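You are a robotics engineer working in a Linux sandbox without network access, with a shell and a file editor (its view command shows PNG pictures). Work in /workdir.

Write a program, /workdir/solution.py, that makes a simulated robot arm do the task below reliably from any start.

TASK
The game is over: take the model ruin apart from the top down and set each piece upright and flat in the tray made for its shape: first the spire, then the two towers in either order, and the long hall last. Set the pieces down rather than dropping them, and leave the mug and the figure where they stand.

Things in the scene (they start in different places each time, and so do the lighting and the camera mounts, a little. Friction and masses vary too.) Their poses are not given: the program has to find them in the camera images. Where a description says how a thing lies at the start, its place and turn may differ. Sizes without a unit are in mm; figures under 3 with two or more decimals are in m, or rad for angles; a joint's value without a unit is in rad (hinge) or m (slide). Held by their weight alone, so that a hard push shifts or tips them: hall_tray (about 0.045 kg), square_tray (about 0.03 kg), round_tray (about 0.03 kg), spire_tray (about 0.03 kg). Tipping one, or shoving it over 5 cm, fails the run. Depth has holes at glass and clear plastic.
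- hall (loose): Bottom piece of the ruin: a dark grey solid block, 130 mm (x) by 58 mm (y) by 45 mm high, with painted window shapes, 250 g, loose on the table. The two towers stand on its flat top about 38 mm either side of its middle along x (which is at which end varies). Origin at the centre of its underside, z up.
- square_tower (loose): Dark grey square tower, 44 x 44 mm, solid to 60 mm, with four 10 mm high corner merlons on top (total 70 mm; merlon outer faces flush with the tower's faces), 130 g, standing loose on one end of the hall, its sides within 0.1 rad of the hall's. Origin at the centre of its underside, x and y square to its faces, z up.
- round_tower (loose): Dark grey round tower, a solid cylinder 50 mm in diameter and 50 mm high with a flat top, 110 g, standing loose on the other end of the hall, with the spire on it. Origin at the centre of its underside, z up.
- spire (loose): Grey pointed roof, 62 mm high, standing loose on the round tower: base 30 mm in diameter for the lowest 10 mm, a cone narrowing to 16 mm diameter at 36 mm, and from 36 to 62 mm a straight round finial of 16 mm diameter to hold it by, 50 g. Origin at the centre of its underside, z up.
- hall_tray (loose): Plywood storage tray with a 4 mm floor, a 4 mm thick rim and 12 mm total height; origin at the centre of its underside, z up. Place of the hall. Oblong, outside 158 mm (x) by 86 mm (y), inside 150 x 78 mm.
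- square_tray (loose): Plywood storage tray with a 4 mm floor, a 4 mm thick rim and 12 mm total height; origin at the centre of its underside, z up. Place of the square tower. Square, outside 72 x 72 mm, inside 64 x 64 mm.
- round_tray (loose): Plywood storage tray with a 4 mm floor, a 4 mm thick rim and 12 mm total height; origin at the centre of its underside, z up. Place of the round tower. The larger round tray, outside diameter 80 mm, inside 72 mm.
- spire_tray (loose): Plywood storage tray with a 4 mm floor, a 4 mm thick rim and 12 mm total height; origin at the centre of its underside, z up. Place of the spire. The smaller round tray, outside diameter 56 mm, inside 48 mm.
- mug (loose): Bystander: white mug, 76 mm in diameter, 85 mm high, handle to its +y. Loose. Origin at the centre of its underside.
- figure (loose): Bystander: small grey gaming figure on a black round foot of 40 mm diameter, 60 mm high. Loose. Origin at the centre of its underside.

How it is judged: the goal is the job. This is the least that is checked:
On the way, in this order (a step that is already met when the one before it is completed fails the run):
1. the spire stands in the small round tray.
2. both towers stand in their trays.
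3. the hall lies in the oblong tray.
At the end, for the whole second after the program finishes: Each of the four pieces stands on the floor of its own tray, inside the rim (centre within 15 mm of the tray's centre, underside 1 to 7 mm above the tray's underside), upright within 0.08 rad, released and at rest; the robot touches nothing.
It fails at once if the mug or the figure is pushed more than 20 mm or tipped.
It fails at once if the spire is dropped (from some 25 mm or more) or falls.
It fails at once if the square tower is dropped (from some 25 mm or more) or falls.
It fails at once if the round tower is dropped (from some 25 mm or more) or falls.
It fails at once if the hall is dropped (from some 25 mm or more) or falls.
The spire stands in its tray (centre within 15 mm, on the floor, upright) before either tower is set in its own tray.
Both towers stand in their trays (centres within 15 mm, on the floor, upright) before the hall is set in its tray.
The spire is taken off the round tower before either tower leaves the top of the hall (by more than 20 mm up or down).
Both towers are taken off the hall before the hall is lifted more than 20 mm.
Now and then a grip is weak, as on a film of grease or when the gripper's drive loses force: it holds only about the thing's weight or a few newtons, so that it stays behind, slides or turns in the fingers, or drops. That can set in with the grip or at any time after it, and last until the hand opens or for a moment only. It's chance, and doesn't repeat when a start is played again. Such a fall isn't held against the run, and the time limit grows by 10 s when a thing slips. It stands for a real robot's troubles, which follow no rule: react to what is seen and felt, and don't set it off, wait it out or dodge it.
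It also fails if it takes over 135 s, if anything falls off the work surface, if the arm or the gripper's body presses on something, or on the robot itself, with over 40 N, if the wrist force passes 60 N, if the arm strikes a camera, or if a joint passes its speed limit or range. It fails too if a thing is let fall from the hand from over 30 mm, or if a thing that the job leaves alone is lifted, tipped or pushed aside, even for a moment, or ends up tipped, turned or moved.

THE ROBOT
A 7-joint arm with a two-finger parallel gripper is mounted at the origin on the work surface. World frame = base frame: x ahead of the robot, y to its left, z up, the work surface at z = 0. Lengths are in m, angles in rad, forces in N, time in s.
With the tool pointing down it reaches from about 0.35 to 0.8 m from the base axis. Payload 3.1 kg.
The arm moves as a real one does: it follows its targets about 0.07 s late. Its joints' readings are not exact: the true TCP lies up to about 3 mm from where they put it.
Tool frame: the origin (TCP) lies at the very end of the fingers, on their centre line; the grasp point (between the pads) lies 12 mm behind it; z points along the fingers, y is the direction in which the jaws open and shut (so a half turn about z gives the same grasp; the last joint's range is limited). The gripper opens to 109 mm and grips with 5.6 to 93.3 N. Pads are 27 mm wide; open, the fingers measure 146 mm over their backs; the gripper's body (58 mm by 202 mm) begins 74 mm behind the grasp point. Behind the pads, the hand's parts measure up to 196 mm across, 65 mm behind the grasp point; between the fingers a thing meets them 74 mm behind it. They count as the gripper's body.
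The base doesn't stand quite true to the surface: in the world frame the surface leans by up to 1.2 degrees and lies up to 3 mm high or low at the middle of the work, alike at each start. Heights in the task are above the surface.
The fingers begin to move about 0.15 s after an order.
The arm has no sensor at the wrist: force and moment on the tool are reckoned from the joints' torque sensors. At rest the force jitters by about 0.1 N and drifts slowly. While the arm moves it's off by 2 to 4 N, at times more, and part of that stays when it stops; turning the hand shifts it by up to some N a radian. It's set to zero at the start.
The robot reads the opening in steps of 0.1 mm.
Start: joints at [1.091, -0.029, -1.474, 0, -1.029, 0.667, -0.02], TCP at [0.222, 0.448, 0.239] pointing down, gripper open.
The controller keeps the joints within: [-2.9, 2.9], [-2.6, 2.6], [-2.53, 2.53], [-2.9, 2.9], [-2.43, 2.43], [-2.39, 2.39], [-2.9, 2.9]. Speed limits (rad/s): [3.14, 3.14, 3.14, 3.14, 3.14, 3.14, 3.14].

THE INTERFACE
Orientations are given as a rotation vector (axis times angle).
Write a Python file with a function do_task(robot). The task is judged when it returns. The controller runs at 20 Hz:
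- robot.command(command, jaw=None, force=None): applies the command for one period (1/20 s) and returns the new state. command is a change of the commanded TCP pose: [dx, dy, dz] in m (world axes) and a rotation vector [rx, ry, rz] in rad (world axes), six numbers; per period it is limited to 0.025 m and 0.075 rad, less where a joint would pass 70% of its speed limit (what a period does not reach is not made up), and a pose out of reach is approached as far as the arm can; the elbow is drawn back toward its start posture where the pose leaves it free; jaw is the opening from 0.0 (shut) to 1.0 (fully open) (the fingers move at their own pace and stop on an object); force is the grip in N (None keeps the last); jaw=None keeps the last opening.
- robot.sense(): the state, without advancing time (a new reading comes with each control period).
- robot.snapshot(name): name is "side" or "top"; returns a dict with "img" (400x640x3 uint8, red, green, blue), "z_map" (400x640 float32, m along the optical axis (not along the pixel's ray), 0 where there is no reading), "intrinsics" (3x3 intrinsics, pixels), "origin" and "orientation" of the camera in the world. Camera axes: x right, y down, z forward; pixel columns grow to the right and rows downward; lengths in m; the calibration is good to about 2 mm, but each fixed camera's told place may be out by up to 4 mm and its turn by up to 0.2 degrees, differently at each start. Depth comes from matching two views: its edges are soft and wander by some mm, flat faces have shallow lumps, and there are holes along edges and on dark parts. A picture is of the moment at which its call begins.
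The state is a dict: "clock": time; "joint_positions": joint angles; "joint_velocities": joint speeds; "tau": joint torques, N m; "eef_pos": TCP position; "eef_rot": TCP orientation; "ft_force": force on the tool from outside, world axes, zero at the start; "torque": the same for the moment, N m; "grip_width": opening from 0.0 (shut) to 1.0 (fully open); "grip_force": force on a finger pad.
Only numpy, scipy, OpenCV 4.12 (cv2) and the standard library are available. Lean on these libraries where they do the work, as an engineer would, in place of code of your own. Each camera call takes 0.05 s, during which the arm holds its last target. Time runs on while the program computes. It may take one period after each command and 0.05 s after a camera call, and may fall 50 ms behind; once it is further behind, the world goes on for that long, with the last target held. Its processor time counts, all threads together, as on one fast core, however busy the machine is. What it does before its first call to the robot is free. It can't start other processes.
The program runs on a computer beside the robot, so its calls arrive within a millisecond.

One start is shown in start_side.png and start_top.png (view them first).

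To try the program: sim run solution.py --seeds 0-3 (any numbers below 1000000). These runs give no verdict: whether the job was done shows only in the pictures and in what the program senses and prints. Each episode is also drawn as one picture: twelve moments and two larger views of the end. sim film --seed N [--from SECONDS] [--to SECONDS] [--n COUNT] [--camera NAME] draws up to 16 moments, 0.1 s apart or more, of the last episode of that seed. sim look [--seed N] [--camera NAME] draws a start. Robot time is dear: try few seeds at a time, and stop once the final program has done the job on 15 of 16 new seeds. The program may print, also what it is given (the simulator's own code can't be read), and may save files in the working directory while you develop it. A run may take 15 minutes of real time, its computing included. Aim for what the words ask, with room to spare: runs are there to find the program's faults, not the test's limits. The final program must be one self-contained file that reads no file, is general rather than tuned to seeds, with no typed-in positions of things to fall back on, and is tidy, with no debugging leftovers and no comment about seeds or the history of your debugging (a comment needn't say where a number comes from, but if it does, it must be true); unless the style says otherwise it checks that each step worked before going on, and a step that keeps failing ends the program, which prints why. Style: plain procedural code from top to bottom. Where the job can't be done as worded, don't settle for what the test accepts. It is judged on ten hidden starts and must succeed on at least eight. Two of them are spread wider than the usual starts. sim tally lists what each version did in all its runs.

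View /workdir/start_side.png

View /workdir/start_top.png

```bash
cd /workdir; ls -la; sim --help; sim run --help; sim look --help; sim film --help; nproc; python3 -c "import matplotlib; print(matplotlib.__version__)"
```

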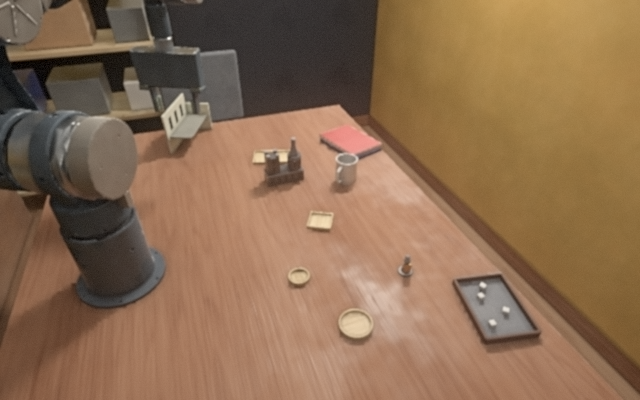

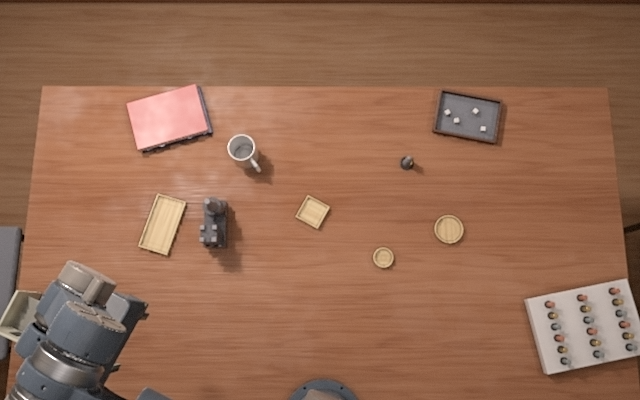

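```text
total 628
drwxr-xr-x  3 agent agent   4096 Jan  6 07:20 .
drwxr-xr-x 23 root  root    4096 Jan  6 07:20 ..
drwxr-xr-x  2 agent agent   4096 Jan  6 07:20 pics
-rw-r--r--  1 agent agent 314221 Jan  1  1970 start_side.png
-rw-r--r--  1 agent agent 315117 Jan  1  1970 start_top.png
usage: sim [-h] {run,look,film,tally} ...

positional arguments:
  {run,look,film,tally}

options:
  -h, --help            show this help message and exit
usage: sim run [-h] [--seeds SEEDS] [--film] program

positional arguments:
  program

options:
  -h, --help     show this help message and exit
  --seeds SEEDS
  --film
usage: sim look [-h] [--seed SEED] [--camera CAMERA]

options:
  -h, --help       show this help message and exit
  --seed SEED
  --camera CAMERA
usage: sim film [-h] [--seed SEED] [--from START] [--to STOP] [--n N]
                [--camera CAMERA]

options:
  -h, --help       show this help message and exit
  --seed SEED
  --from START
  --to STOP
  --n N
  --camera CAMERA
4
Traceback (most recent call last):
  File "<string>", line 1, in <module>
    import matplotlib; print(matplotlib.__version__)
    ^^^^^^^^^^^^^^^^^
ModuleNotFoundError: No module named 'matplotlib'
```

```bash
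cd /workdir; mkdir -p data; cat > grab.py <<'E'
import numpy as np, pickle, time, os
def do_task(robot):
    s=robot.sense()
    d={'s':s,'top':[robot.snapshot('top') for i in range(4)],'side':[robot.snapshot('side') for i in range(4)]}
    n=len(os.listdir('data'))
    pickle.dump(d,open('data/g%02d.pkl'%n,'wb'))
    print(n,s)
    for c in('top','side'): print({k:v for k,v in d[c][0].items() if k not in('img','z_map')})
E
sim run grab.py --seeds 0-1; ls data pics; sim tally
```

```text
seed 0: ran (1.7 s)
  peaks (forces smoothed over 0.04 s; joint_speed as a share of its limit): {'wrist_N': 0.64, 'joint_speed': 0.0}
  printed:
    0 {'clock': 0.0, 'joint_positions': array([ 1.09105547e+00, -2.20949599e-02, -1.48631949e+00,  1.39821551e-03,
           -1.03161745e+00,  6.67240650e-01, -1.99873713e-02]), 'joint_velocities': array([-0.00078475, -0.00616666,  0.00556997, -0.0006122 ,  0.00344376,
            0.00023351,  0.00015188]), 'tau': array([-3.91182589e-01, -4.80947076e+01,  4.94316328e+01, -2.69174833e+00,
            3.74647886e+00, -1.26900049e-01,  2.58887665e-02]), 'eef_pos': array([0.21794598, 0.44203214, 0.22878809]), 'eef_rot': array([ 1.64691016, -2.65270682,  0.01525667]), 'ft_force': array([0., 0., 0.]), 'torque': array([-0.00319948, -0.00206954, -0.00481252]), 'grip_force': 0.0, 'grip_width': 1.0000274273176084}
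    {'intrinsics': array([[548.57343025,   0.        , 329.89433512],
           [  0.        , 548.57343025, 204.00522927],
           [  0.        ,   0.        ,   1.        ]]), 'origin': array([ 0.29392119, -0.00226668,  1.54604489]), 'orientation': array([-2.12202369,  2.13280806, -0.20822585])}
    {'intrinsics': array([[405.05396132,   0.        , 325.54574555],
           [  0.        , 405.05396132, 200.45547229],
           [  0.        ,   0.        ,   1.        ]]), 'origin': array([ 0.25966708, -0.86758473,  0.77334977]), 'orientation': array([-2.19252035,  0.38737851, -0.1955088 ])}
seed 1: ran (1.7 s)
  peaks (forces smoothed over 0.04 s; joint_speed as a share of its limit): {'wrist_N': 0.64, 'joint_speed': 0.0}
  printed:
    1 {'clock': 0.0, 'joint_positions': array([ 1.09106323e+00, -2.20878543e-02, -1.48633031e+00,  1.39049779e-03,
           -1.03161526e+00,  6.67261158e-01, -2.00026965e-02]), 'joint_velocities': array([-0.00058337, -0.00565522,  0.00819741,  0.00057918,  0.00361663,
           -0.00081182,  0.00054642]), 'tau': array([-3.87405769e-01, -4.80666045e+01,  4.94451430e+01, -2.65829470e+00,
            3.77151277e+00, -1.16106480e-01,  2.54487471e-02]), 'eef_pos': array([0.21794022, 0.44202125, 0.22877956]), 'eef_rot': array([ 1.64692508, -2.65266521,  0.01529558]), 'ft_force': array([0., 0., 0.]), 'torque': array([ 0.00474905, -0.0108656 ,  0.0032147 ]), 'grip_force': 0.0, 'grip_width': 1.0000274273176084}
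    {'intrinsics': array([[548.57343025,   0.        , 329.89433512],
           [  0.        , 548.57343025, 204.00522927],
           [  0.        ,   0.        ,   1.        ]]), 'origin': array([0.27909596, 0.00771139, 1.56875865]), 'orientation': array([-2.08212407,  2.16041607, -0.20807551])}
    {'intrinsics': array([[405.05396132,   0.        , 325.54574555],
           [  0.        , 405.05396132, 200.45547229],
           [  0.        ,   0.        ,   1.        ]]), 'origin': array([ 0.25930707, -0.85294795,  0.78742843]), 'orientation': array([-2.19578448,  0.42788599, -0.17182869])}
2 run
data:
g00.pkl
g01.pkl

pics:
version 1, grab.py: 2 runs, on seeds 0-1; peak wrist force 1 N, highest fall 0 mm, largest shift of a thing to be left alone 0 mm
The program as it stands hasn't run.
```

```bash
cd /workdir; sim run grab.py --seeds 2-11 | grep -c ran; cat > v.py <<'E'
import numpy as np,pickle,cv2,sys
from scipy.spatial.transform import Rotation as R
def cloud(s):
    K=s['intrinsics'];z=s['z_map'];v,u=np.mgrid[:400,:640]
    p=np.dstack([(u-K[0,2])/K[0,0]*z,(v-K[1,2])/K[1,1]*z,z])
    return p@R.from_rotvec(s['orientation']).as_matrix().T+s['origin']
if __name__=='__main__':
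    ims=[pickle.load(open('data/g%02d.pkl'%i,'rb')) for i in range(12)]
    for c in('top','side'):
        cv2.imwrite(c+'_all.png',np.vstack([np.hstack([ims[r*3+k][c][0]['img'][...,::-1] for k in range(3)]) for r in range(4)]))
    d=ims[0];out=[]
    for c in('top','side'):
        s=d[c][0];P=cloud(s);h=cv2.applyColorMap(np.clip((P[...,2]+.02)/.12*255,0,255).astype('uint8'),cv2.COLORMAP_TURBO);h[s['z_map']==0]=0
        sl=(slice(100,300),slice(120,480)) if c=='top' else (slice(130,350),slice(150,510))
        out.append(cv2.resize(np.hstack([s['img'][...,::-1][sl],h[sl]]),None,fx=2.7,fy=2.7,interpolation=cv2.INTER_NEAREST))
    cv2.imwrite('d.png',np.vstack(out))
E
python3 v.py
```

View /workdir/top_all.png

View /workdir/side_all.png

View /workdir/d.png

```text
10
```

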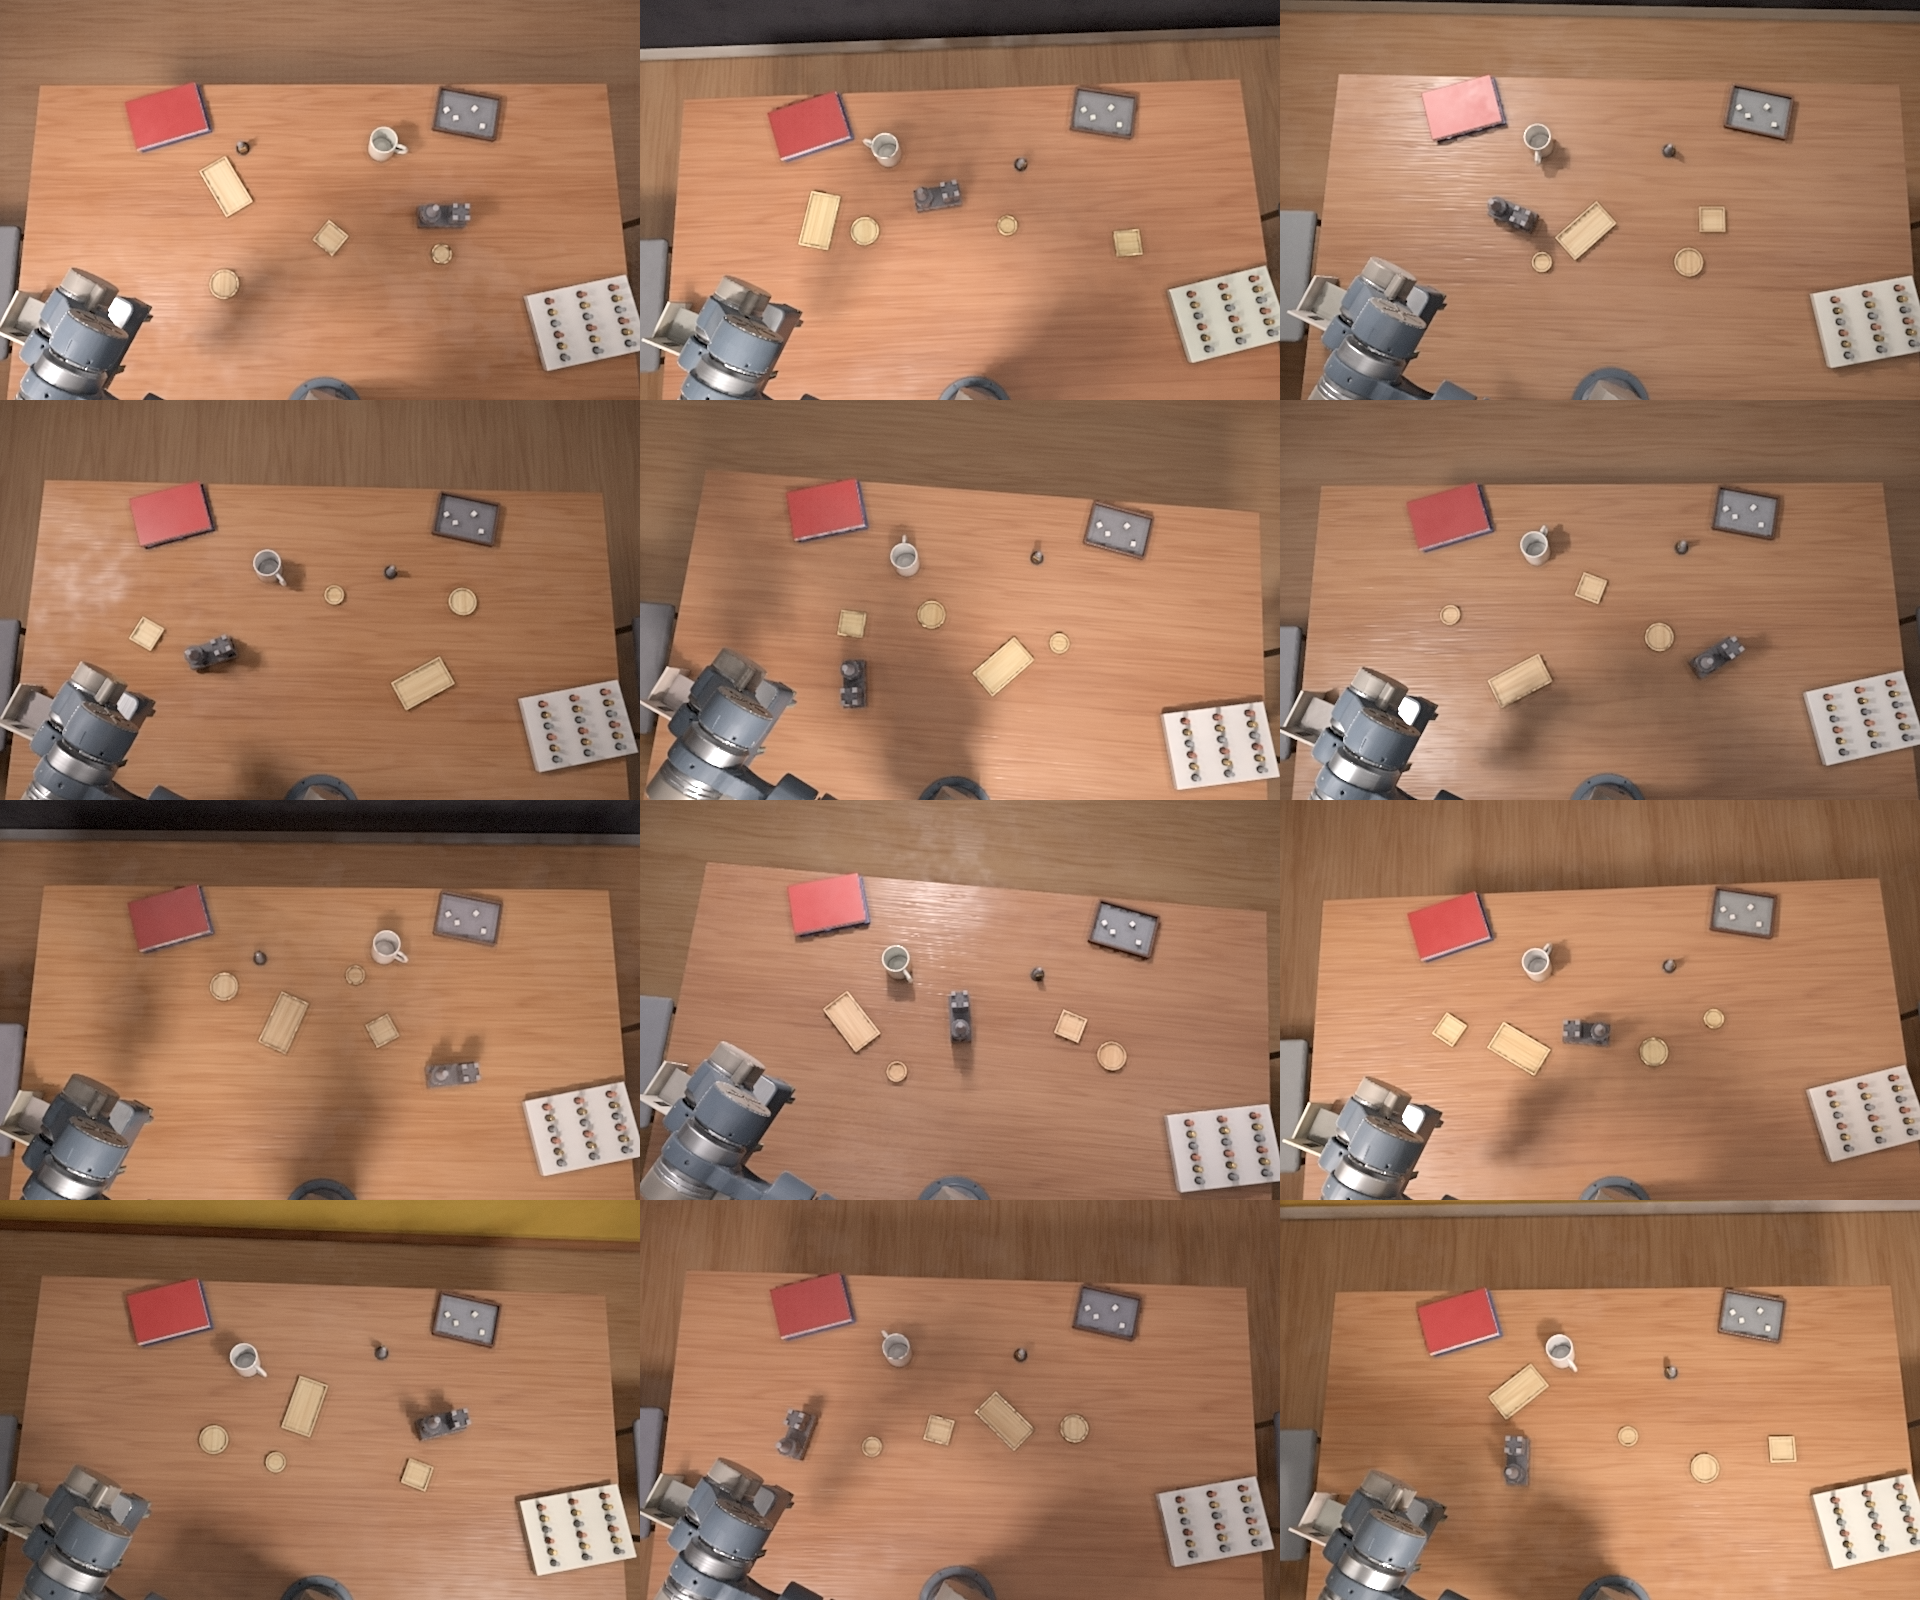

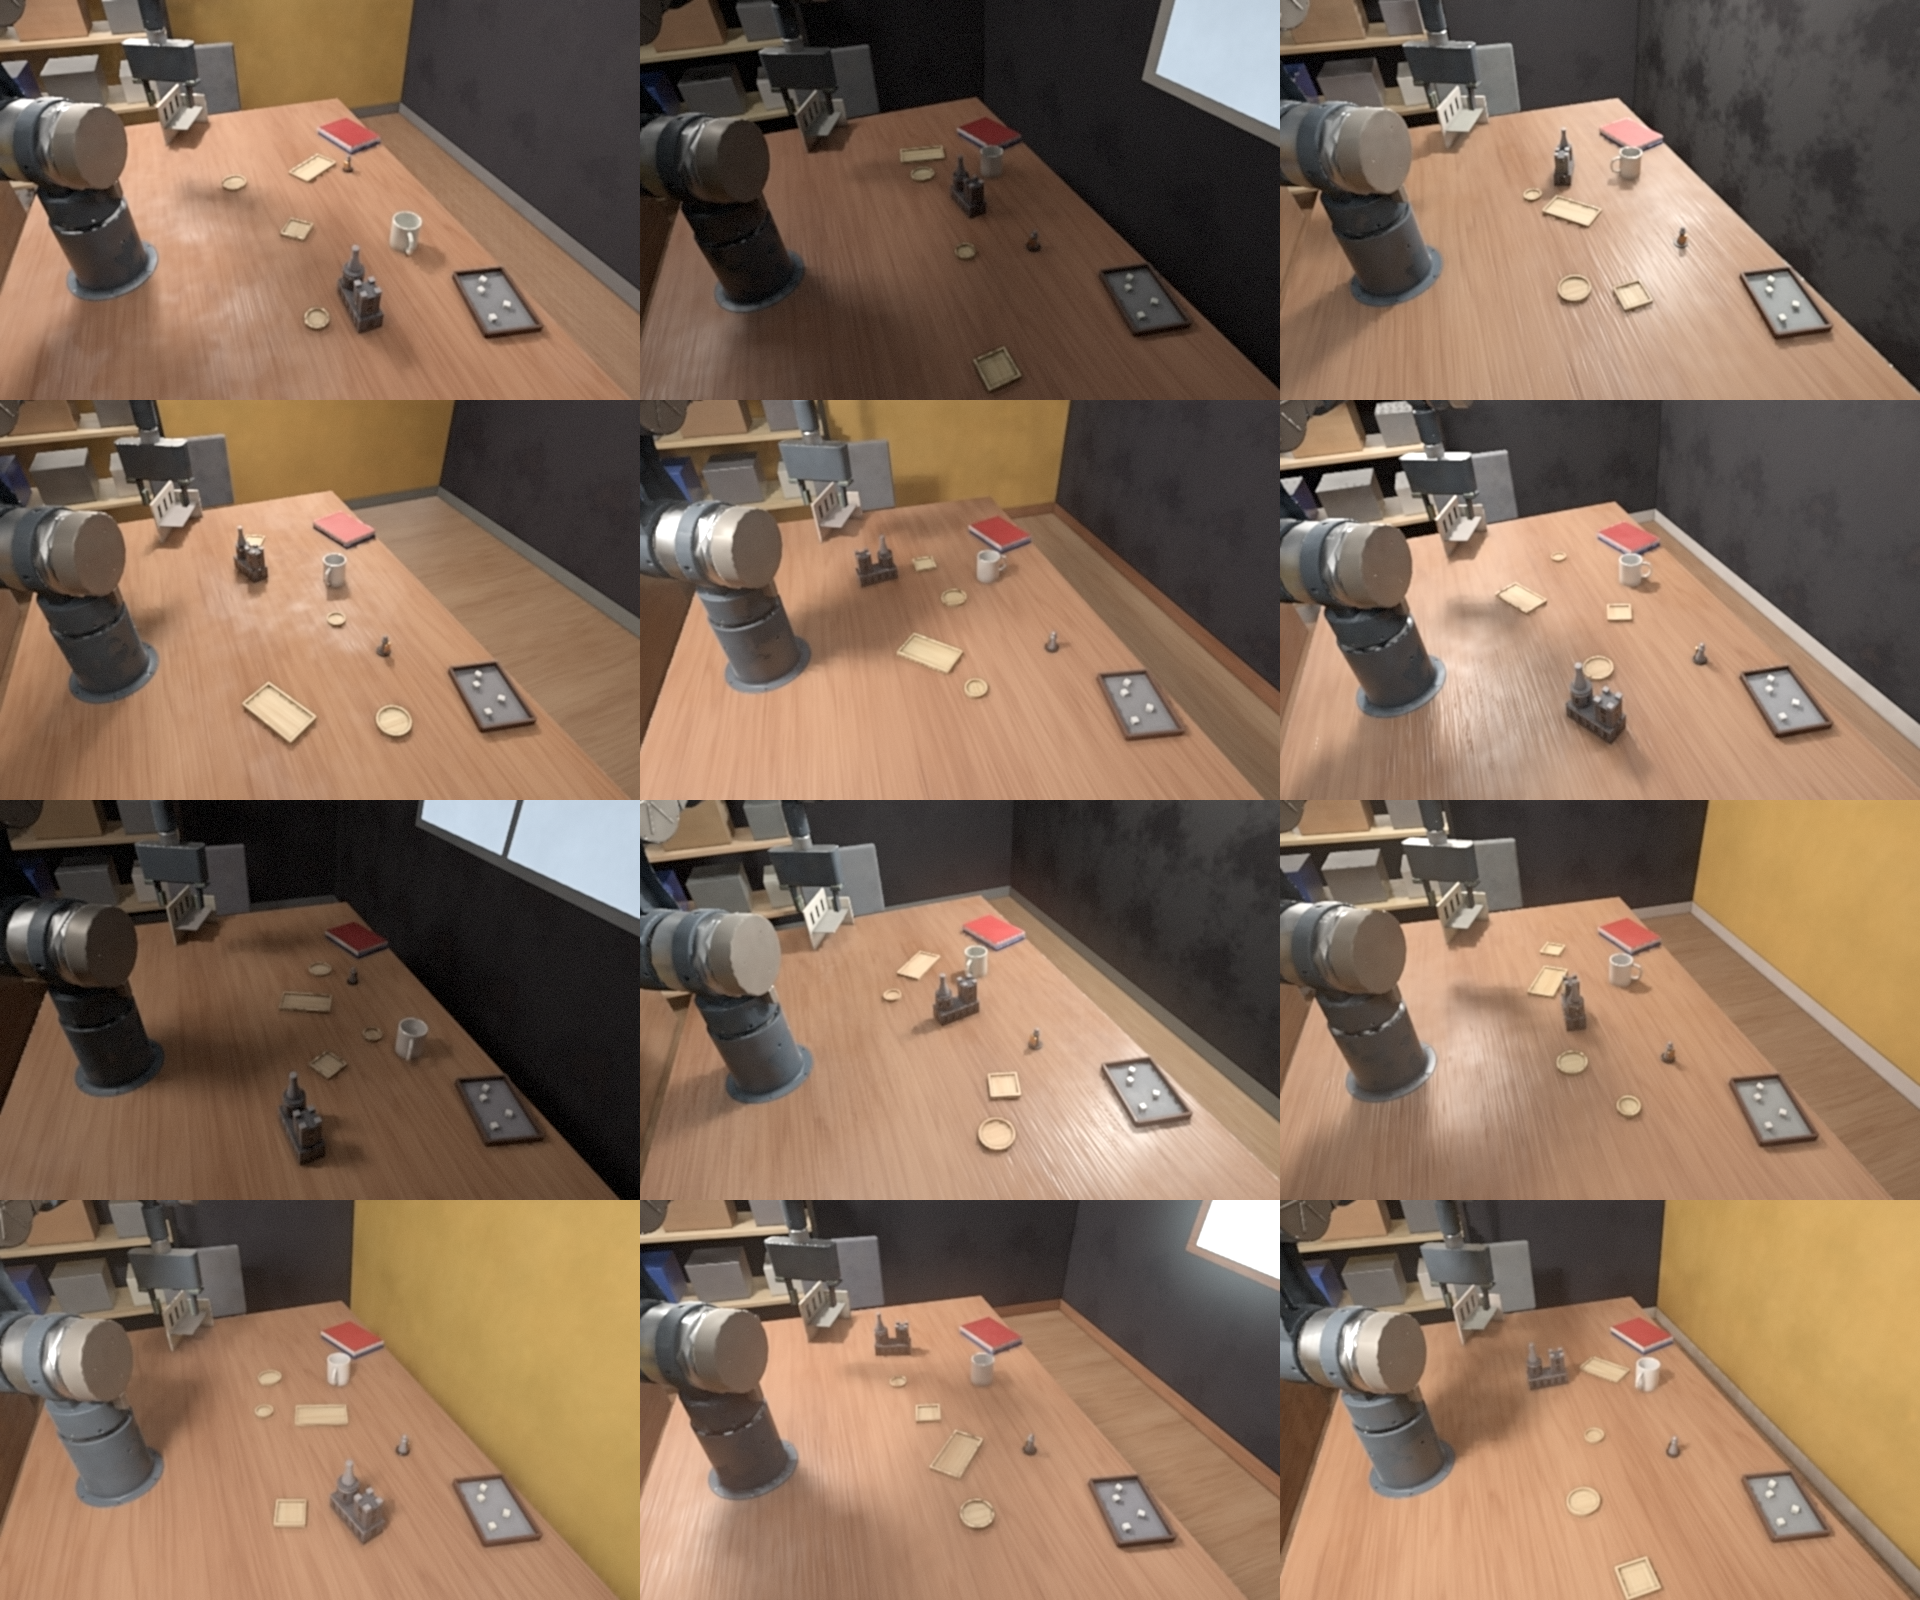

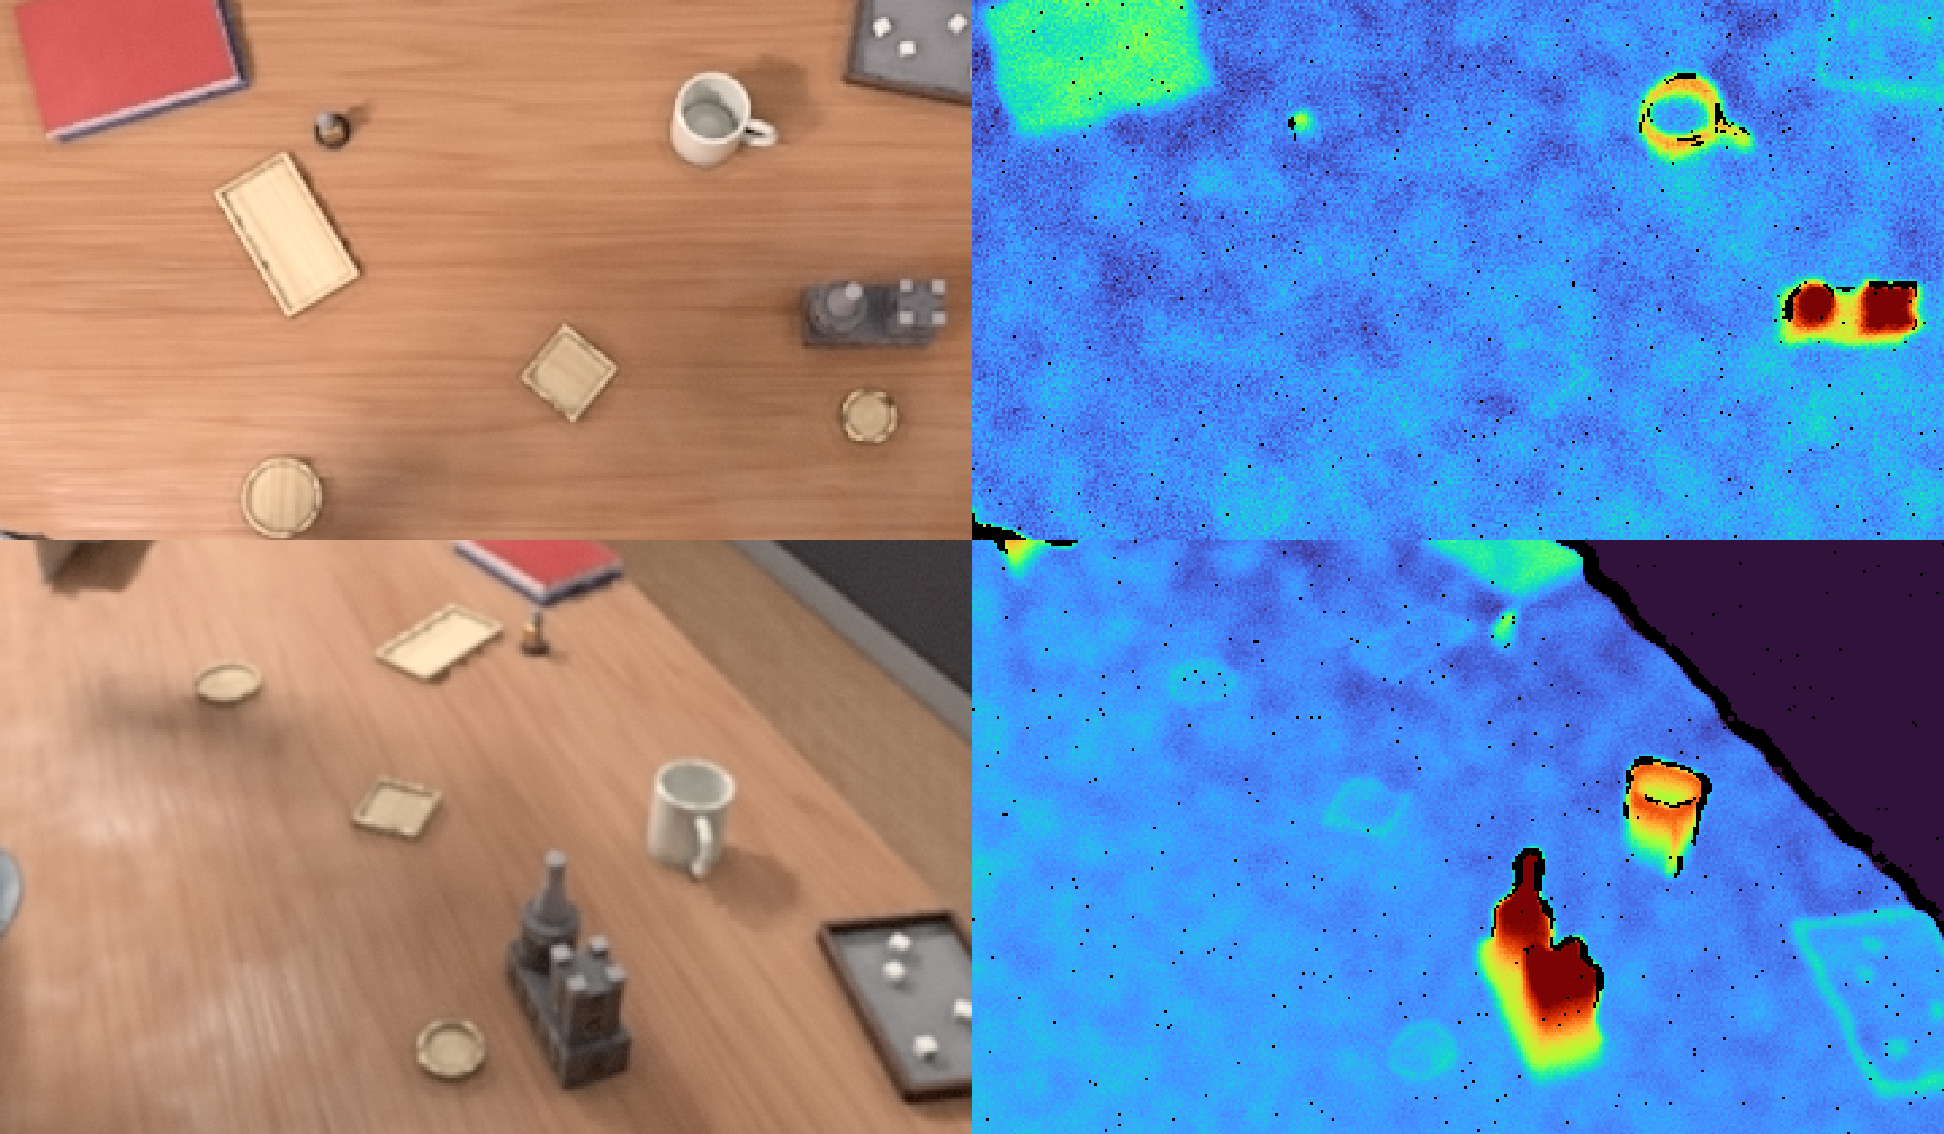

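```bash
cd /workdir; cat > v2.py <<'E'
from v import *
D=[pickle.load(open('data/g%02d.pkl'%i,'rb')) for i in range(12)]
for i,d in enumerate(D):
    o=[]
    for c in('top','side'):
        s=dict(d[c][0]);P=cloud(s)
        m=(s['z_map']>0)&(P[...,0]>.2)&(P[...,0]<.8)&(abs(P[...,1])<.5)&(abs(P[...,2])<.03)
        p=P[m];A=np.c_[p[:,0]-.5,p[:,1],np.ones(len(p))];k=np.ones(len(p),bool)
        for _ in range(4):
            w=np.linalg.lstsq(A[k],p[k,2],rcond=None)[0];r=p[:,2]-A@w;k=abs(r)<2.5*r[k].std()
        dz=(d[c][0]['z_map']-d[c][1]['z_map'])[m]; di=d[c][0]['img'].astype(float)-d[c][1]['img']
        o+=[*(w*1000),r[k].std()*1000,np.median(abs(dz))*1000*1.05,di.std()]
    print(i,np.round(o,1))
rows=[]
for i in (2,6,7,8):
  for c in ('top','side'):
    im=np.mean([s['img'] for s in D[i][c]],0).astype('f4')
    r,g,b=im.transpose(2,0,1)
    hue=(g-b)/np.maximum(r-b,5); sat=(r-b)/(r+3)
    sl=(slice(110,300),slice(130,490)) if c=='top' else (slice(130,380),slice(200,560))
    f=lambda x:cv2.applyColorMap(np.clip(x*255,0,255).astype('uint8'),cv2.COLORMAP_TURBO)[sl]
    rows.append(np.hstack([im[...,::-1].astype('uint8')[sl],f(hue),f(sat/.7)]))
cv2.imwrite('d.png',cv2.resize(np.vstack(rows),None,fx=1.2,fy=1.2))
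rows=[]
for c in('top','side'):
  t=[]
  for i in range(12):
    s=D[i][c][0];P=cloud(s);m=(s['z_map']>0)&(P[...,2]>.09)&(P[...,2]<.17)&(P[...,0]>.33)&(P[...,0]<.7)&(abs(P[...,1])<.42)
    v,u=np.median(np.argwhere(m),0).astype(int);v+=8*(c=='side')
    im=np.mean([s['img'] for s in D[i][c]],0)[...,::-1]
    t.append(cv2.resize(cv2.getRectSubPix(im.astype('uint8'),(80,90),(float(u),float(v))),None,fx=4,fy=4,interpolation=cv2.INTER_CUBIC))
  rows+=[np.hstack(t[:6]),np.hstack(t[6:])]
cv2.imwrite('e.png',np.vstack(rows))
E
python3 v2.py
cat > mv.py <<'E'
import numpy as np
from scipy.spatial.transform import Rotation as R
np.set_printoptions(precision=4,suppress=True,linewidth=200)
def do_task(robot):
    def run(c,n,tag,every=1,**k):
        print(tag)
        for i in range(n):
            s=robot.command(np.array(c,float),**k)
            if i%every==0: print('%.2f'%s['clock'],s['eef_pos'],s['eef_rot'],s['ft_force'].round(2),s['torque'].round(3),round(s['grip_width'],3),round(s['grip_force'],1))
        print(s['joint_positions'])
    run([0]*6,10,'hold',3)
    run([0,0,.01,0,0,0],6,'up',2)
    run([0]*6,12,'hold',1,jaw=.3)
    run([.007,-.011,0,0,0,-.025],40,'go',8)
    run([0]*6,12,'hold',2,jaw=0,force=20)
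    run([0,0,-.001,0,0,0],30,'down',2)
    run([0]*6,10,'hold',3)
    run([0,0,0,0,0,.05],20,'turn',5)
    run([0]*6,10,'hold',3)
E
sim run mv.py --seeds 0
```

View /workdir/d.png

View /workdir/e.png

```text
seed 0: ran (8.8 s)
  peaks (forces smoothed over 0.04 s; joint_speed as a share of its limit): {'wrist_N': 6.44, 'joint_speed': 0.32}
  printed:
    hold
    0.05 [0.2179 0.442  0.2288] [ 1.6469 -2.6527  0.0152] [ 0.34 -0.21 -0.16] [-0.033 -0.062  0.004] 1.0 0.0
    0.20 [0.2179 0.442  0.2287] [ 1.6468 -2.6525  0.0154] [-0.66 -0.45 -0.  ] [-0.078  0.089 -0.023] 1.0 0.0
    0.35 [0.2178 0.4418 0.2285] [ 1.6465 -2.652   0.0159] [-0.83 -1.67 -0.07] [-0.284  0.116 -0.082] 1.0 0.0
    0.50 [0.2178 0.4418 0.2286] [ 1.6467 -2.6522  0.0157] [-0.61 -1.83 -0.37] [-0.301  0.079 -0.066] 1.0 0.0
    [ 1.0911 -0.0219 -1.4866  0.0014 -1.0317  0.6673 -0.02  ]
    up
    0.55 [0.2177 0.4417 0.2286] [ 1.6464 -2.6517  0.0161] [ 0.04 -0.97 -2.05] [-0.171  0.02  -0.081] 1.0 0.0
    0.65 [0.2165 0.4395 0.2419] [ 1.6424 -2.6453  0.0227] [-0.99 -2.36 -4.16] [-0.231  0.111  0.003] 1.0 0.0
    0.75 [0.2199 0.4458 0.2692] [ 1.6519 -2.6601  0.0073] [ 0.5   2.65 -1.3 ] [0.47  0.056 0.037] 1.0 0.0
    [ 1.0911 -0.0271 -1.3885  0.0013 -1.0488  0.7429 -0.02  ]
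    hold
    0.85 [0.2196 0.4452 0.2889] [ 1.6511 -2.659   0.0083] [-0.66 -1.    0.27] [-0.078  0.076  0.045] 1.0 0.0
    0.90 [0.221  0.4474 0.2961] [ 1.6551 -2.6657  0.0019] [-0.18  0.36  2.03] [ 0.118  0.114 -0.002] 1.0 0.0
    0.95 [0.2216 0.4486 0.2975] [ 1.6569 -2.6683 -0.0008] [0.74 1.32 1.49] [ 0.131 -0.016 -0.025] 1.0 0.0
    1.00 [0.2203 0.4462 0.2946] [ 1.6529 -2.662   0.0056] [ 0.13 -0.13 -2.24] [ 0.062 -0.037  0.069] 0.96 0.0
    1.05 [0.2198 0.4454 0.293 ] [ 1.6514 -2.6596  0.0079] [ 0.74  1.   -2.62] [ 0.187 -0.135  0.077] 0.886 0.0
    1.10 [0.2201 0.4458 0.2942] [ 1.6525 -2.6613  0.0064] [ 0.15 -0.05 -1.04] [ 0.041 -0.021  0.058] 0.8 0.0
    1.15 [0.2208 0.4466 0.2954] [ 1.6541 -2.6641  0.0042] [ 0.92  1.15 -1.11] [ 0.196 -0.061  0.04 ] 0.71 0.0
    1.20 [0.2207 0.4462 0.2955] [ 1.6536 -2.6637  0.0052] [ 0.6   0.36 -2.05] [ 0.124 -0.047  0.058] 0.618 0.0
    1.25 [0.2207 0.4464 0.2956] [ 1.6539 -2.664   0.0047] [ 0.62  0.33 -1.96] [ 0.066 -0.056  0.044] 0.526 0.0
    1.30 [0.2209 0.4467 0.2962] [ 1.6545 -2.665   0.0037] [ 0.09 -0.1  -0.96] [-0.003  0.003  0.031] 0.434 0.0
    1.35 [0.2212 0.4471 0.2969] [ 1.6552 -2.6662  0.0025] [-0.04 -0.29 -0.76] [-0.044  0.034  0.002] 0.352 0.0
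    1.40 [0.2214 0.4474 0.2974] [ 1.6557 -2.6672  0.0017] [-0.02  0.67 -1.72] [0.148 0.063 0.029] 0.318 0.0
    [ 1.0911 -0.0299 -1.3554  0.0002 -1.0527  0.766  -0.02  ]
    go
    1.45 [0.2215 0.4476 0.2977] [ 1.6556 -2.6682  0.0001] [-0.92  1.87 -0.95] [0.228 0.14  0.039] 0.307 0.0
    1.85 [0.276  0.3636 0.3001] [-1.3917  2.814   0.001 ] [ 0.    0.52 -1.21] [0.098 0.054 0.017] 0.3 0.0
    2.25 [0.3322 0.2756 0.3005] [-1.1032  2.9381  0.001 ] [-1.45  0.8  -0.71] [ 0.125  0.262 -0.038] 0.3 0.0
    2.65 [0.3875 0.1871 0.3002] [-0.8037  3.0335  0.0003] [ 1.67 -0.14 -1.95] [ 0.019 -0.243  0.073] 0.3 0.0
    3.05 [0.4435 0.0991 0.2999] [-0.4965  3.0992 -0.0005] [ 4.38 -0.07 -2.49] [ 0.082 -0.728  0.224] 0.3 0.0
    [ 0.0251 -0.0529 -1.372  -0.0004 -1.0629  0.7582 -0.1184]
    hold
    3.45 [0.4993 0.0111 0.2992] [-0.187   3.1342 -0.0017] [ 1.15 -2.37  1.58] [-0.337 -0.076  0.006] 0.3 0.0
    3.55 [0.5015 0.0047 0.2963] [ 0.1662 -3.1332  0.0023] [-0.4  -0.12 -2.84] [-0.021  0.003  0.042] 0.3 0.0
    3.65 [0.5023 0.0066 0.299 ] [-0.1711  3.136  -0.0019] [ 2.26 -3.81 -2.13] [-0.458 -0.348  0.084] 0.186 0.0
    3.75 [0.5019 0.008  0.2993] [-0.1749  3.1357 -0.0012] [ 1.8  -2.39 -3.35] [-0.313 -0.294  0.099] 0.035 0.0
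    3.85 [0.5019 0.0082 0.2994] [-0.1755  3.1355 -0.0012] [ 1.45 -3.02 -2.48] [-0.438 -0.265  0.1  ] 0.005 0.0
    3.95 [0.5018 0.0083 0.2993] [-0.1756  3.1358 -0.0008] [ 1.04 -2.9  -2.58] [-0.411 -0.184  0.08 ] 0.005 0.0
    [-0.0029 -0.0261 -1.3486 -0.0003 -1.0499  0.7683 -0.1149]
    down
    4.05 [0.5018 0.0084 0.2993] [-0.1756  3.1356 -0.0005] [ 1.06 -2.53 -2.29] [-0.353 -0.175  0.071] 0.005 0.0
    4.15 [0.5015 0.0084 0.2978] [-0.1757  3.1364 -0.0005] [ 1.71 -1.88 -1.11] [-0.311 -0.293  0.116] 0.005 0.0
    4.25 [0.5011 0.0085 0.2948] [ 0.1756 -3.1352 -0.    ] [ 3.   -2.15 -0.8 ] [-0.374 -0.514  0.175] 0.005 0.0
    4.35 [0.5015 0.0086 0.2928] [ 0.1757 -3.1361 -0.0001] [ 2.1  -2.58 -2.21] [-0.367 -0.345  0.126] 0.005 0.0
    4.45 [0.5016 0.0086 0.2908] [ 0.1758 -3.1363 -0.0001] [ 2.21 -2.48 -2.12] [-0.38  -0.391  0.126] 0.005 0.0
    4.55 [0.5017 0.0086 0.2887] [ 0.1757 -3.1363 -0.0001] [ 2.27 -2.63 -0.59] [-0.467 -0.373  0.122] 0.005 0.0
    4.65 [0.5018 0.0084 0.2866] [ 0.1752 -3.1363 -0.    ] [ 1.48 -2.91 -0.68] [-0.507 -0.245  0.1  ] 0.005 0.0
    4.75 [0.5018 0.0082 0.2846] [ 0.1748 -3.1362 -0.0001] [ 1.73 -2.7  -0.54] [-0.459 -0.291  0.102] 0.005 0.0
    4.85 [0.5018 0.0082 0.2825] [ 0.1745 -3.1362 -0.0001] [ 1.75 -2.85 -0.6 ] [-0.493 -0.29   0.11 ] 0.005 0.0
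    4.95 [0.5018 0.0081 0.2804] [ 0.1743 -3.1361 -0.0001] [ 1.63 -2.19 -1.32] [-0.352 -0.266  0.093] 0.005 0.0
    5.05 [0.5018 0.0081 0.2784] [ 0.1743 -3.136  -0.0001] [ 1.64 -2.55 -0.74] [-0.432 -0.281  0.096] 0.005 0.0
    5.15 [0.5018 0.0081 0.2764] [ 0.1743 -3.136  -0.0001] [ 1.04 -3.12 -0.45] [-0.545 -0.169  0.074] 0.005 0.0
    5.25 [0.5018 0.0081 0.2744] [ 0.1742 -3.136  -0.0001] [ 0.88 -3.72  0.15] [-0.668 -0.156  0.074] 0.005 0.0
    5.35 [0.5018 0.0081 0.2724] [ 0.1742 -3.136  -0.0001] [ 1.29 -2.7  -0.22] [-0.508 -0.204  0.096] 0.005 0.0
    5.45 [0.5019 0.0081 0.2706] [ 0.1743 -3.1364 -0.0001] [ 1.52 -3.37  0.3 ] [-0.638 -0.243  0.098] 0.005 0.0
    [-0.0038 -0.0266 -1.4089  0.     -1.0398  0.7196 -0.1148]
    hold
    5.55 [0.5019 0.0081 0.2687] [ 0.1743 -3.1366 -0.0001] [ 2.13 -3.1  -0.24] [-0.558 -0.34   0.124] 0.005 0.0
    5.70 [0.5018 0.0081 0.2684] [ 0.1743 -3.1366 -0.    ] [ 1.95 -3.65 -0.87] [-0.614 -0.317  0.114] 0.005 0.0
    5.85 [0.5017 0.0081 0.2683] [ 0.1743 -3.1363 -0.0001] [ 1.96 -3.14 -1.3 ] [-0.519 -0.347  0.116] 0.005 0.0
    6.00 [0.5018 0.0081 0.2683] [ 0.1742 -3.1365 -0.0001] [ 2.22 -3.24 -1.22] [-0.541 -0.368  0.13 ] 0.005 0.0
    [-0.0039 -0.0269 -1.4119  0.     -1.0392  0.7176 -0.1148]
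    turn
    6.05 [0.5017 0.0081 0.2683] [ 0.1861 -3.1357 -0.0001] [ 1.8  -3.09 -1.27] [-0.509 -0.294  0.098] 0.005 0.0
    6.30 [0.5018 0.0081 0.2684] [ 0.5405 -3.0946 -0.0001] [ 2.21 -0.72 -1.41] [-0.097 -0.368  0.106] 0.005 0.0
    6.55 [0.5018 0.0081 0.2684] [ 0.922  -3.0031 -0.0001] [ 0.47 -0.68 -0.42] [-0.128 -0.083  0.009] 0.005 0.0
    6.80 [0.5018 0.0081 0.2684] [ 1.2892 -2.8647 -0.0002] [-1.95  1.14 -1.48] [ 0.226  0.386 -0.051] 0.005 0.0
    [-0.0038 -0.0269 -1.4119  0.     -1.0392  0.7176 -1.0496]
    hold
    7.05 [0.5018 0.0081 0.2683] [ 1.6253 -2.6883 -0.0002] [-1.96 -0.19 -1.56] [-0.011  0.398 -0.045] 0.005 0.0
    7.20 [0.5018 0.0081 0.2684] [ 1.6553 -2.67   -0.0002] [-1.99  1.27 -0.87] [ 0.203  0.366 -0.013] 0.005 0.0
    7.35 [0.5018 0.0081 0.2684] [ 1.6563 -2.6693 -0.0002] [-1.83  1.09 -0.96] [ 0.167  0.356 -0.012] 0.005 0.0
    7.50 [0.5018 0.0081 0.2683] [ 1.6565 -2.6692 -0.0002] [-1.71  0.94 -1.04] [ 0.168  0.313 -0.005] 0.005 0.0
    [-0.0038 -0.0269 -1.4119  0.     -1.0392  0.7176 -1.1147]
seed 0 drawn, picture: /workdir/pics/film_13_0.png
1 run
numpy/_core/fromnumeric.py:3860: RuntimeWarning: Mean of empty slice.
  return _methods._mean(a, axis=axis, dtype=dtype,
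numpy/_core/_methods.py:136: RuntimeWarning: invalid value encountered in divide
  ret = um.true_divide(
/workdir/v2.py:29: RuntimeWarning: invalid value encountered in cast
  v,u=np.median(np.argwhere(m),0).astype(int);v+=8*(c=='side')
bash:  4815 Segmentation fault         python3 v2.py
```

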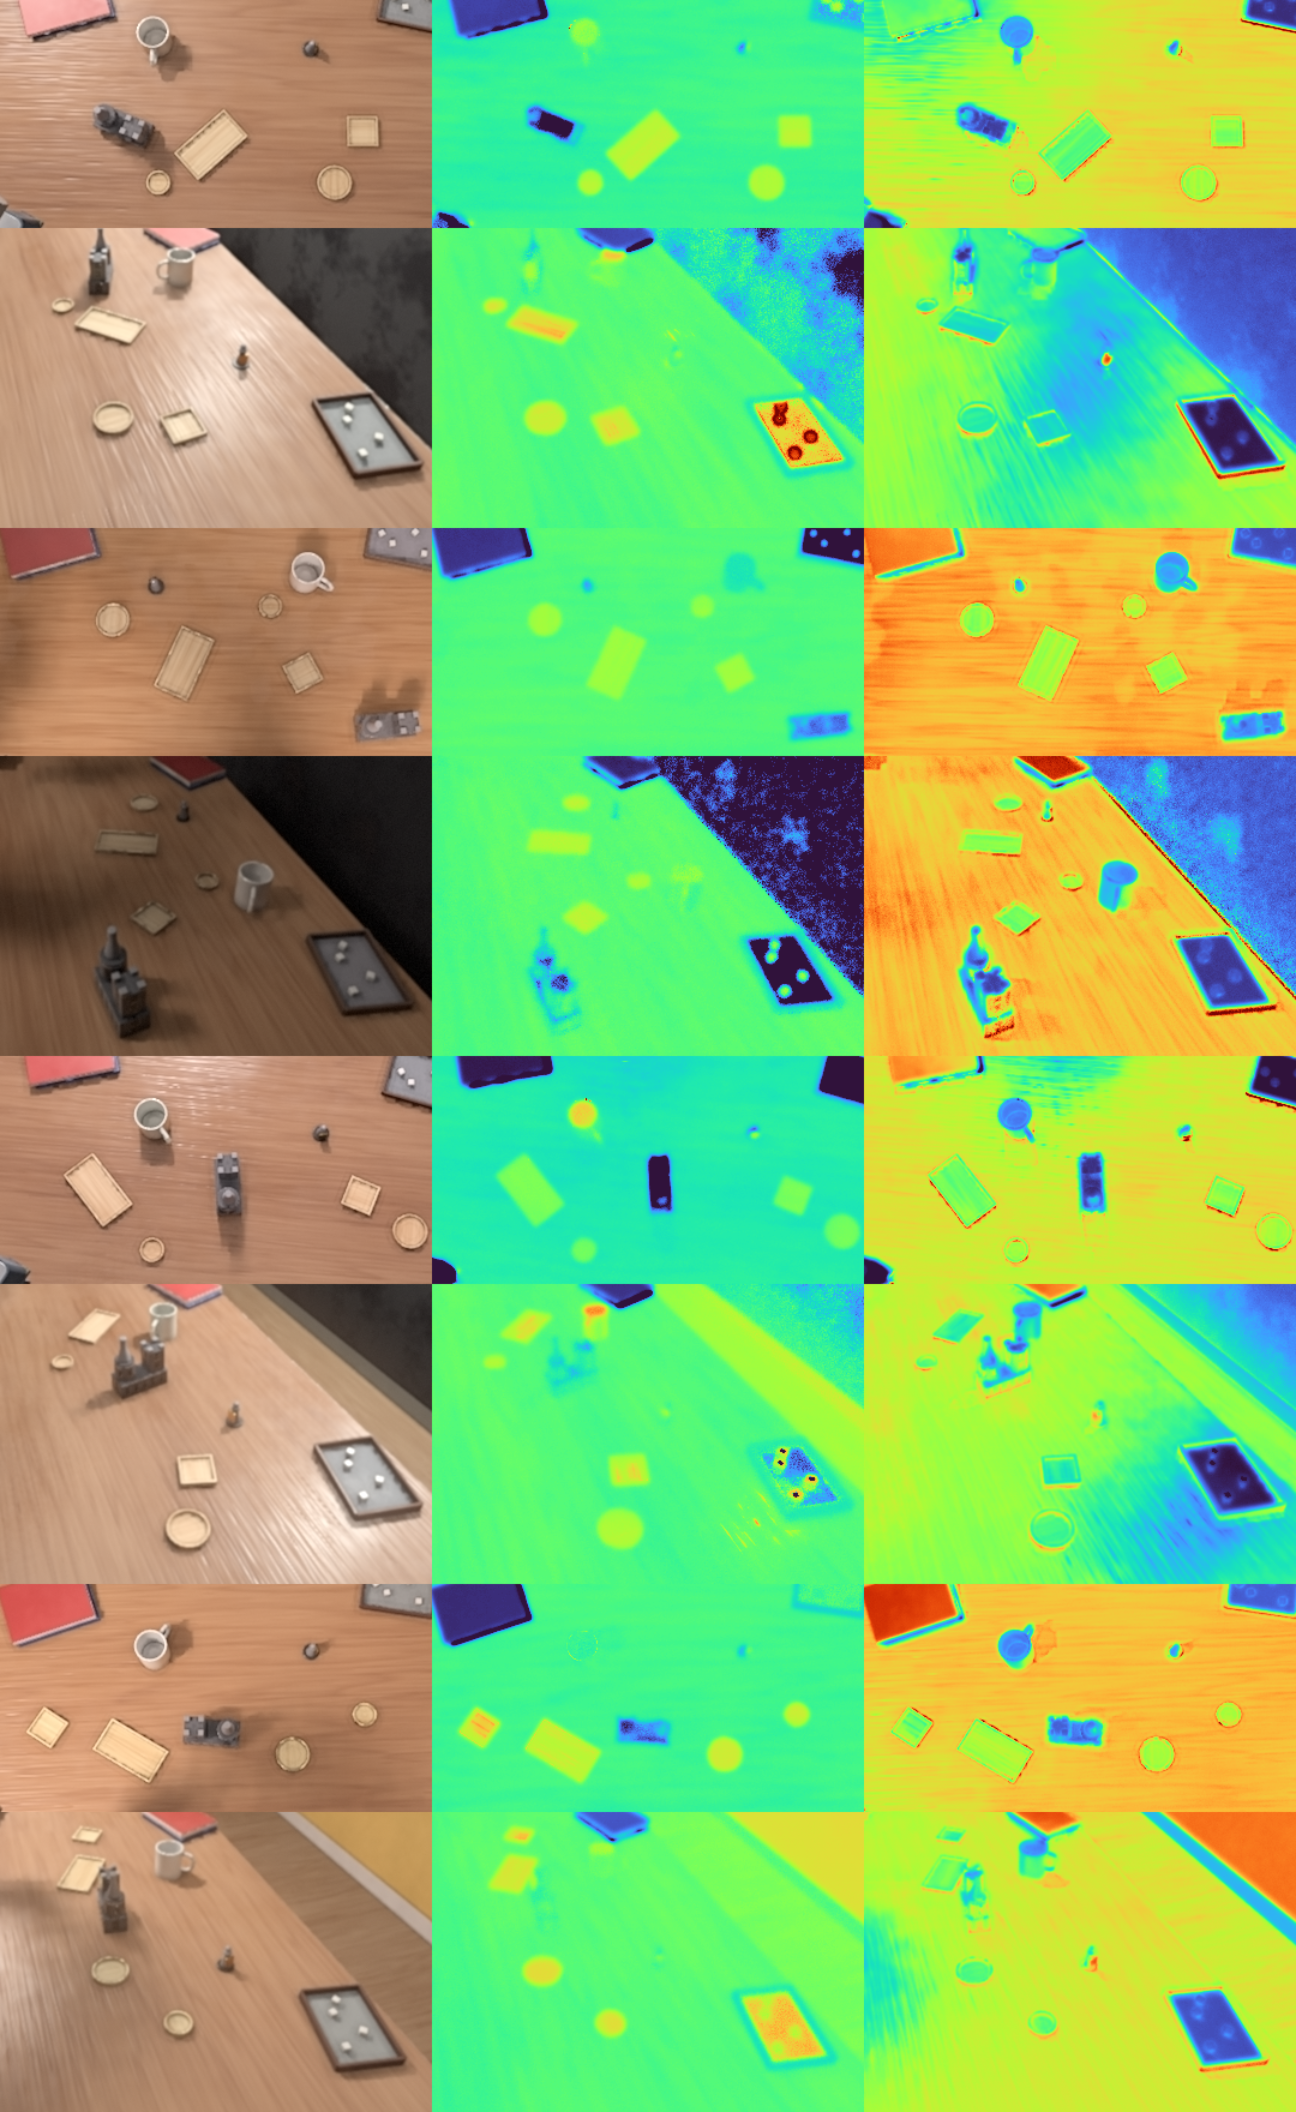

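```text
The path /workdir/e.png does not exist. Please provide a valid path.
```

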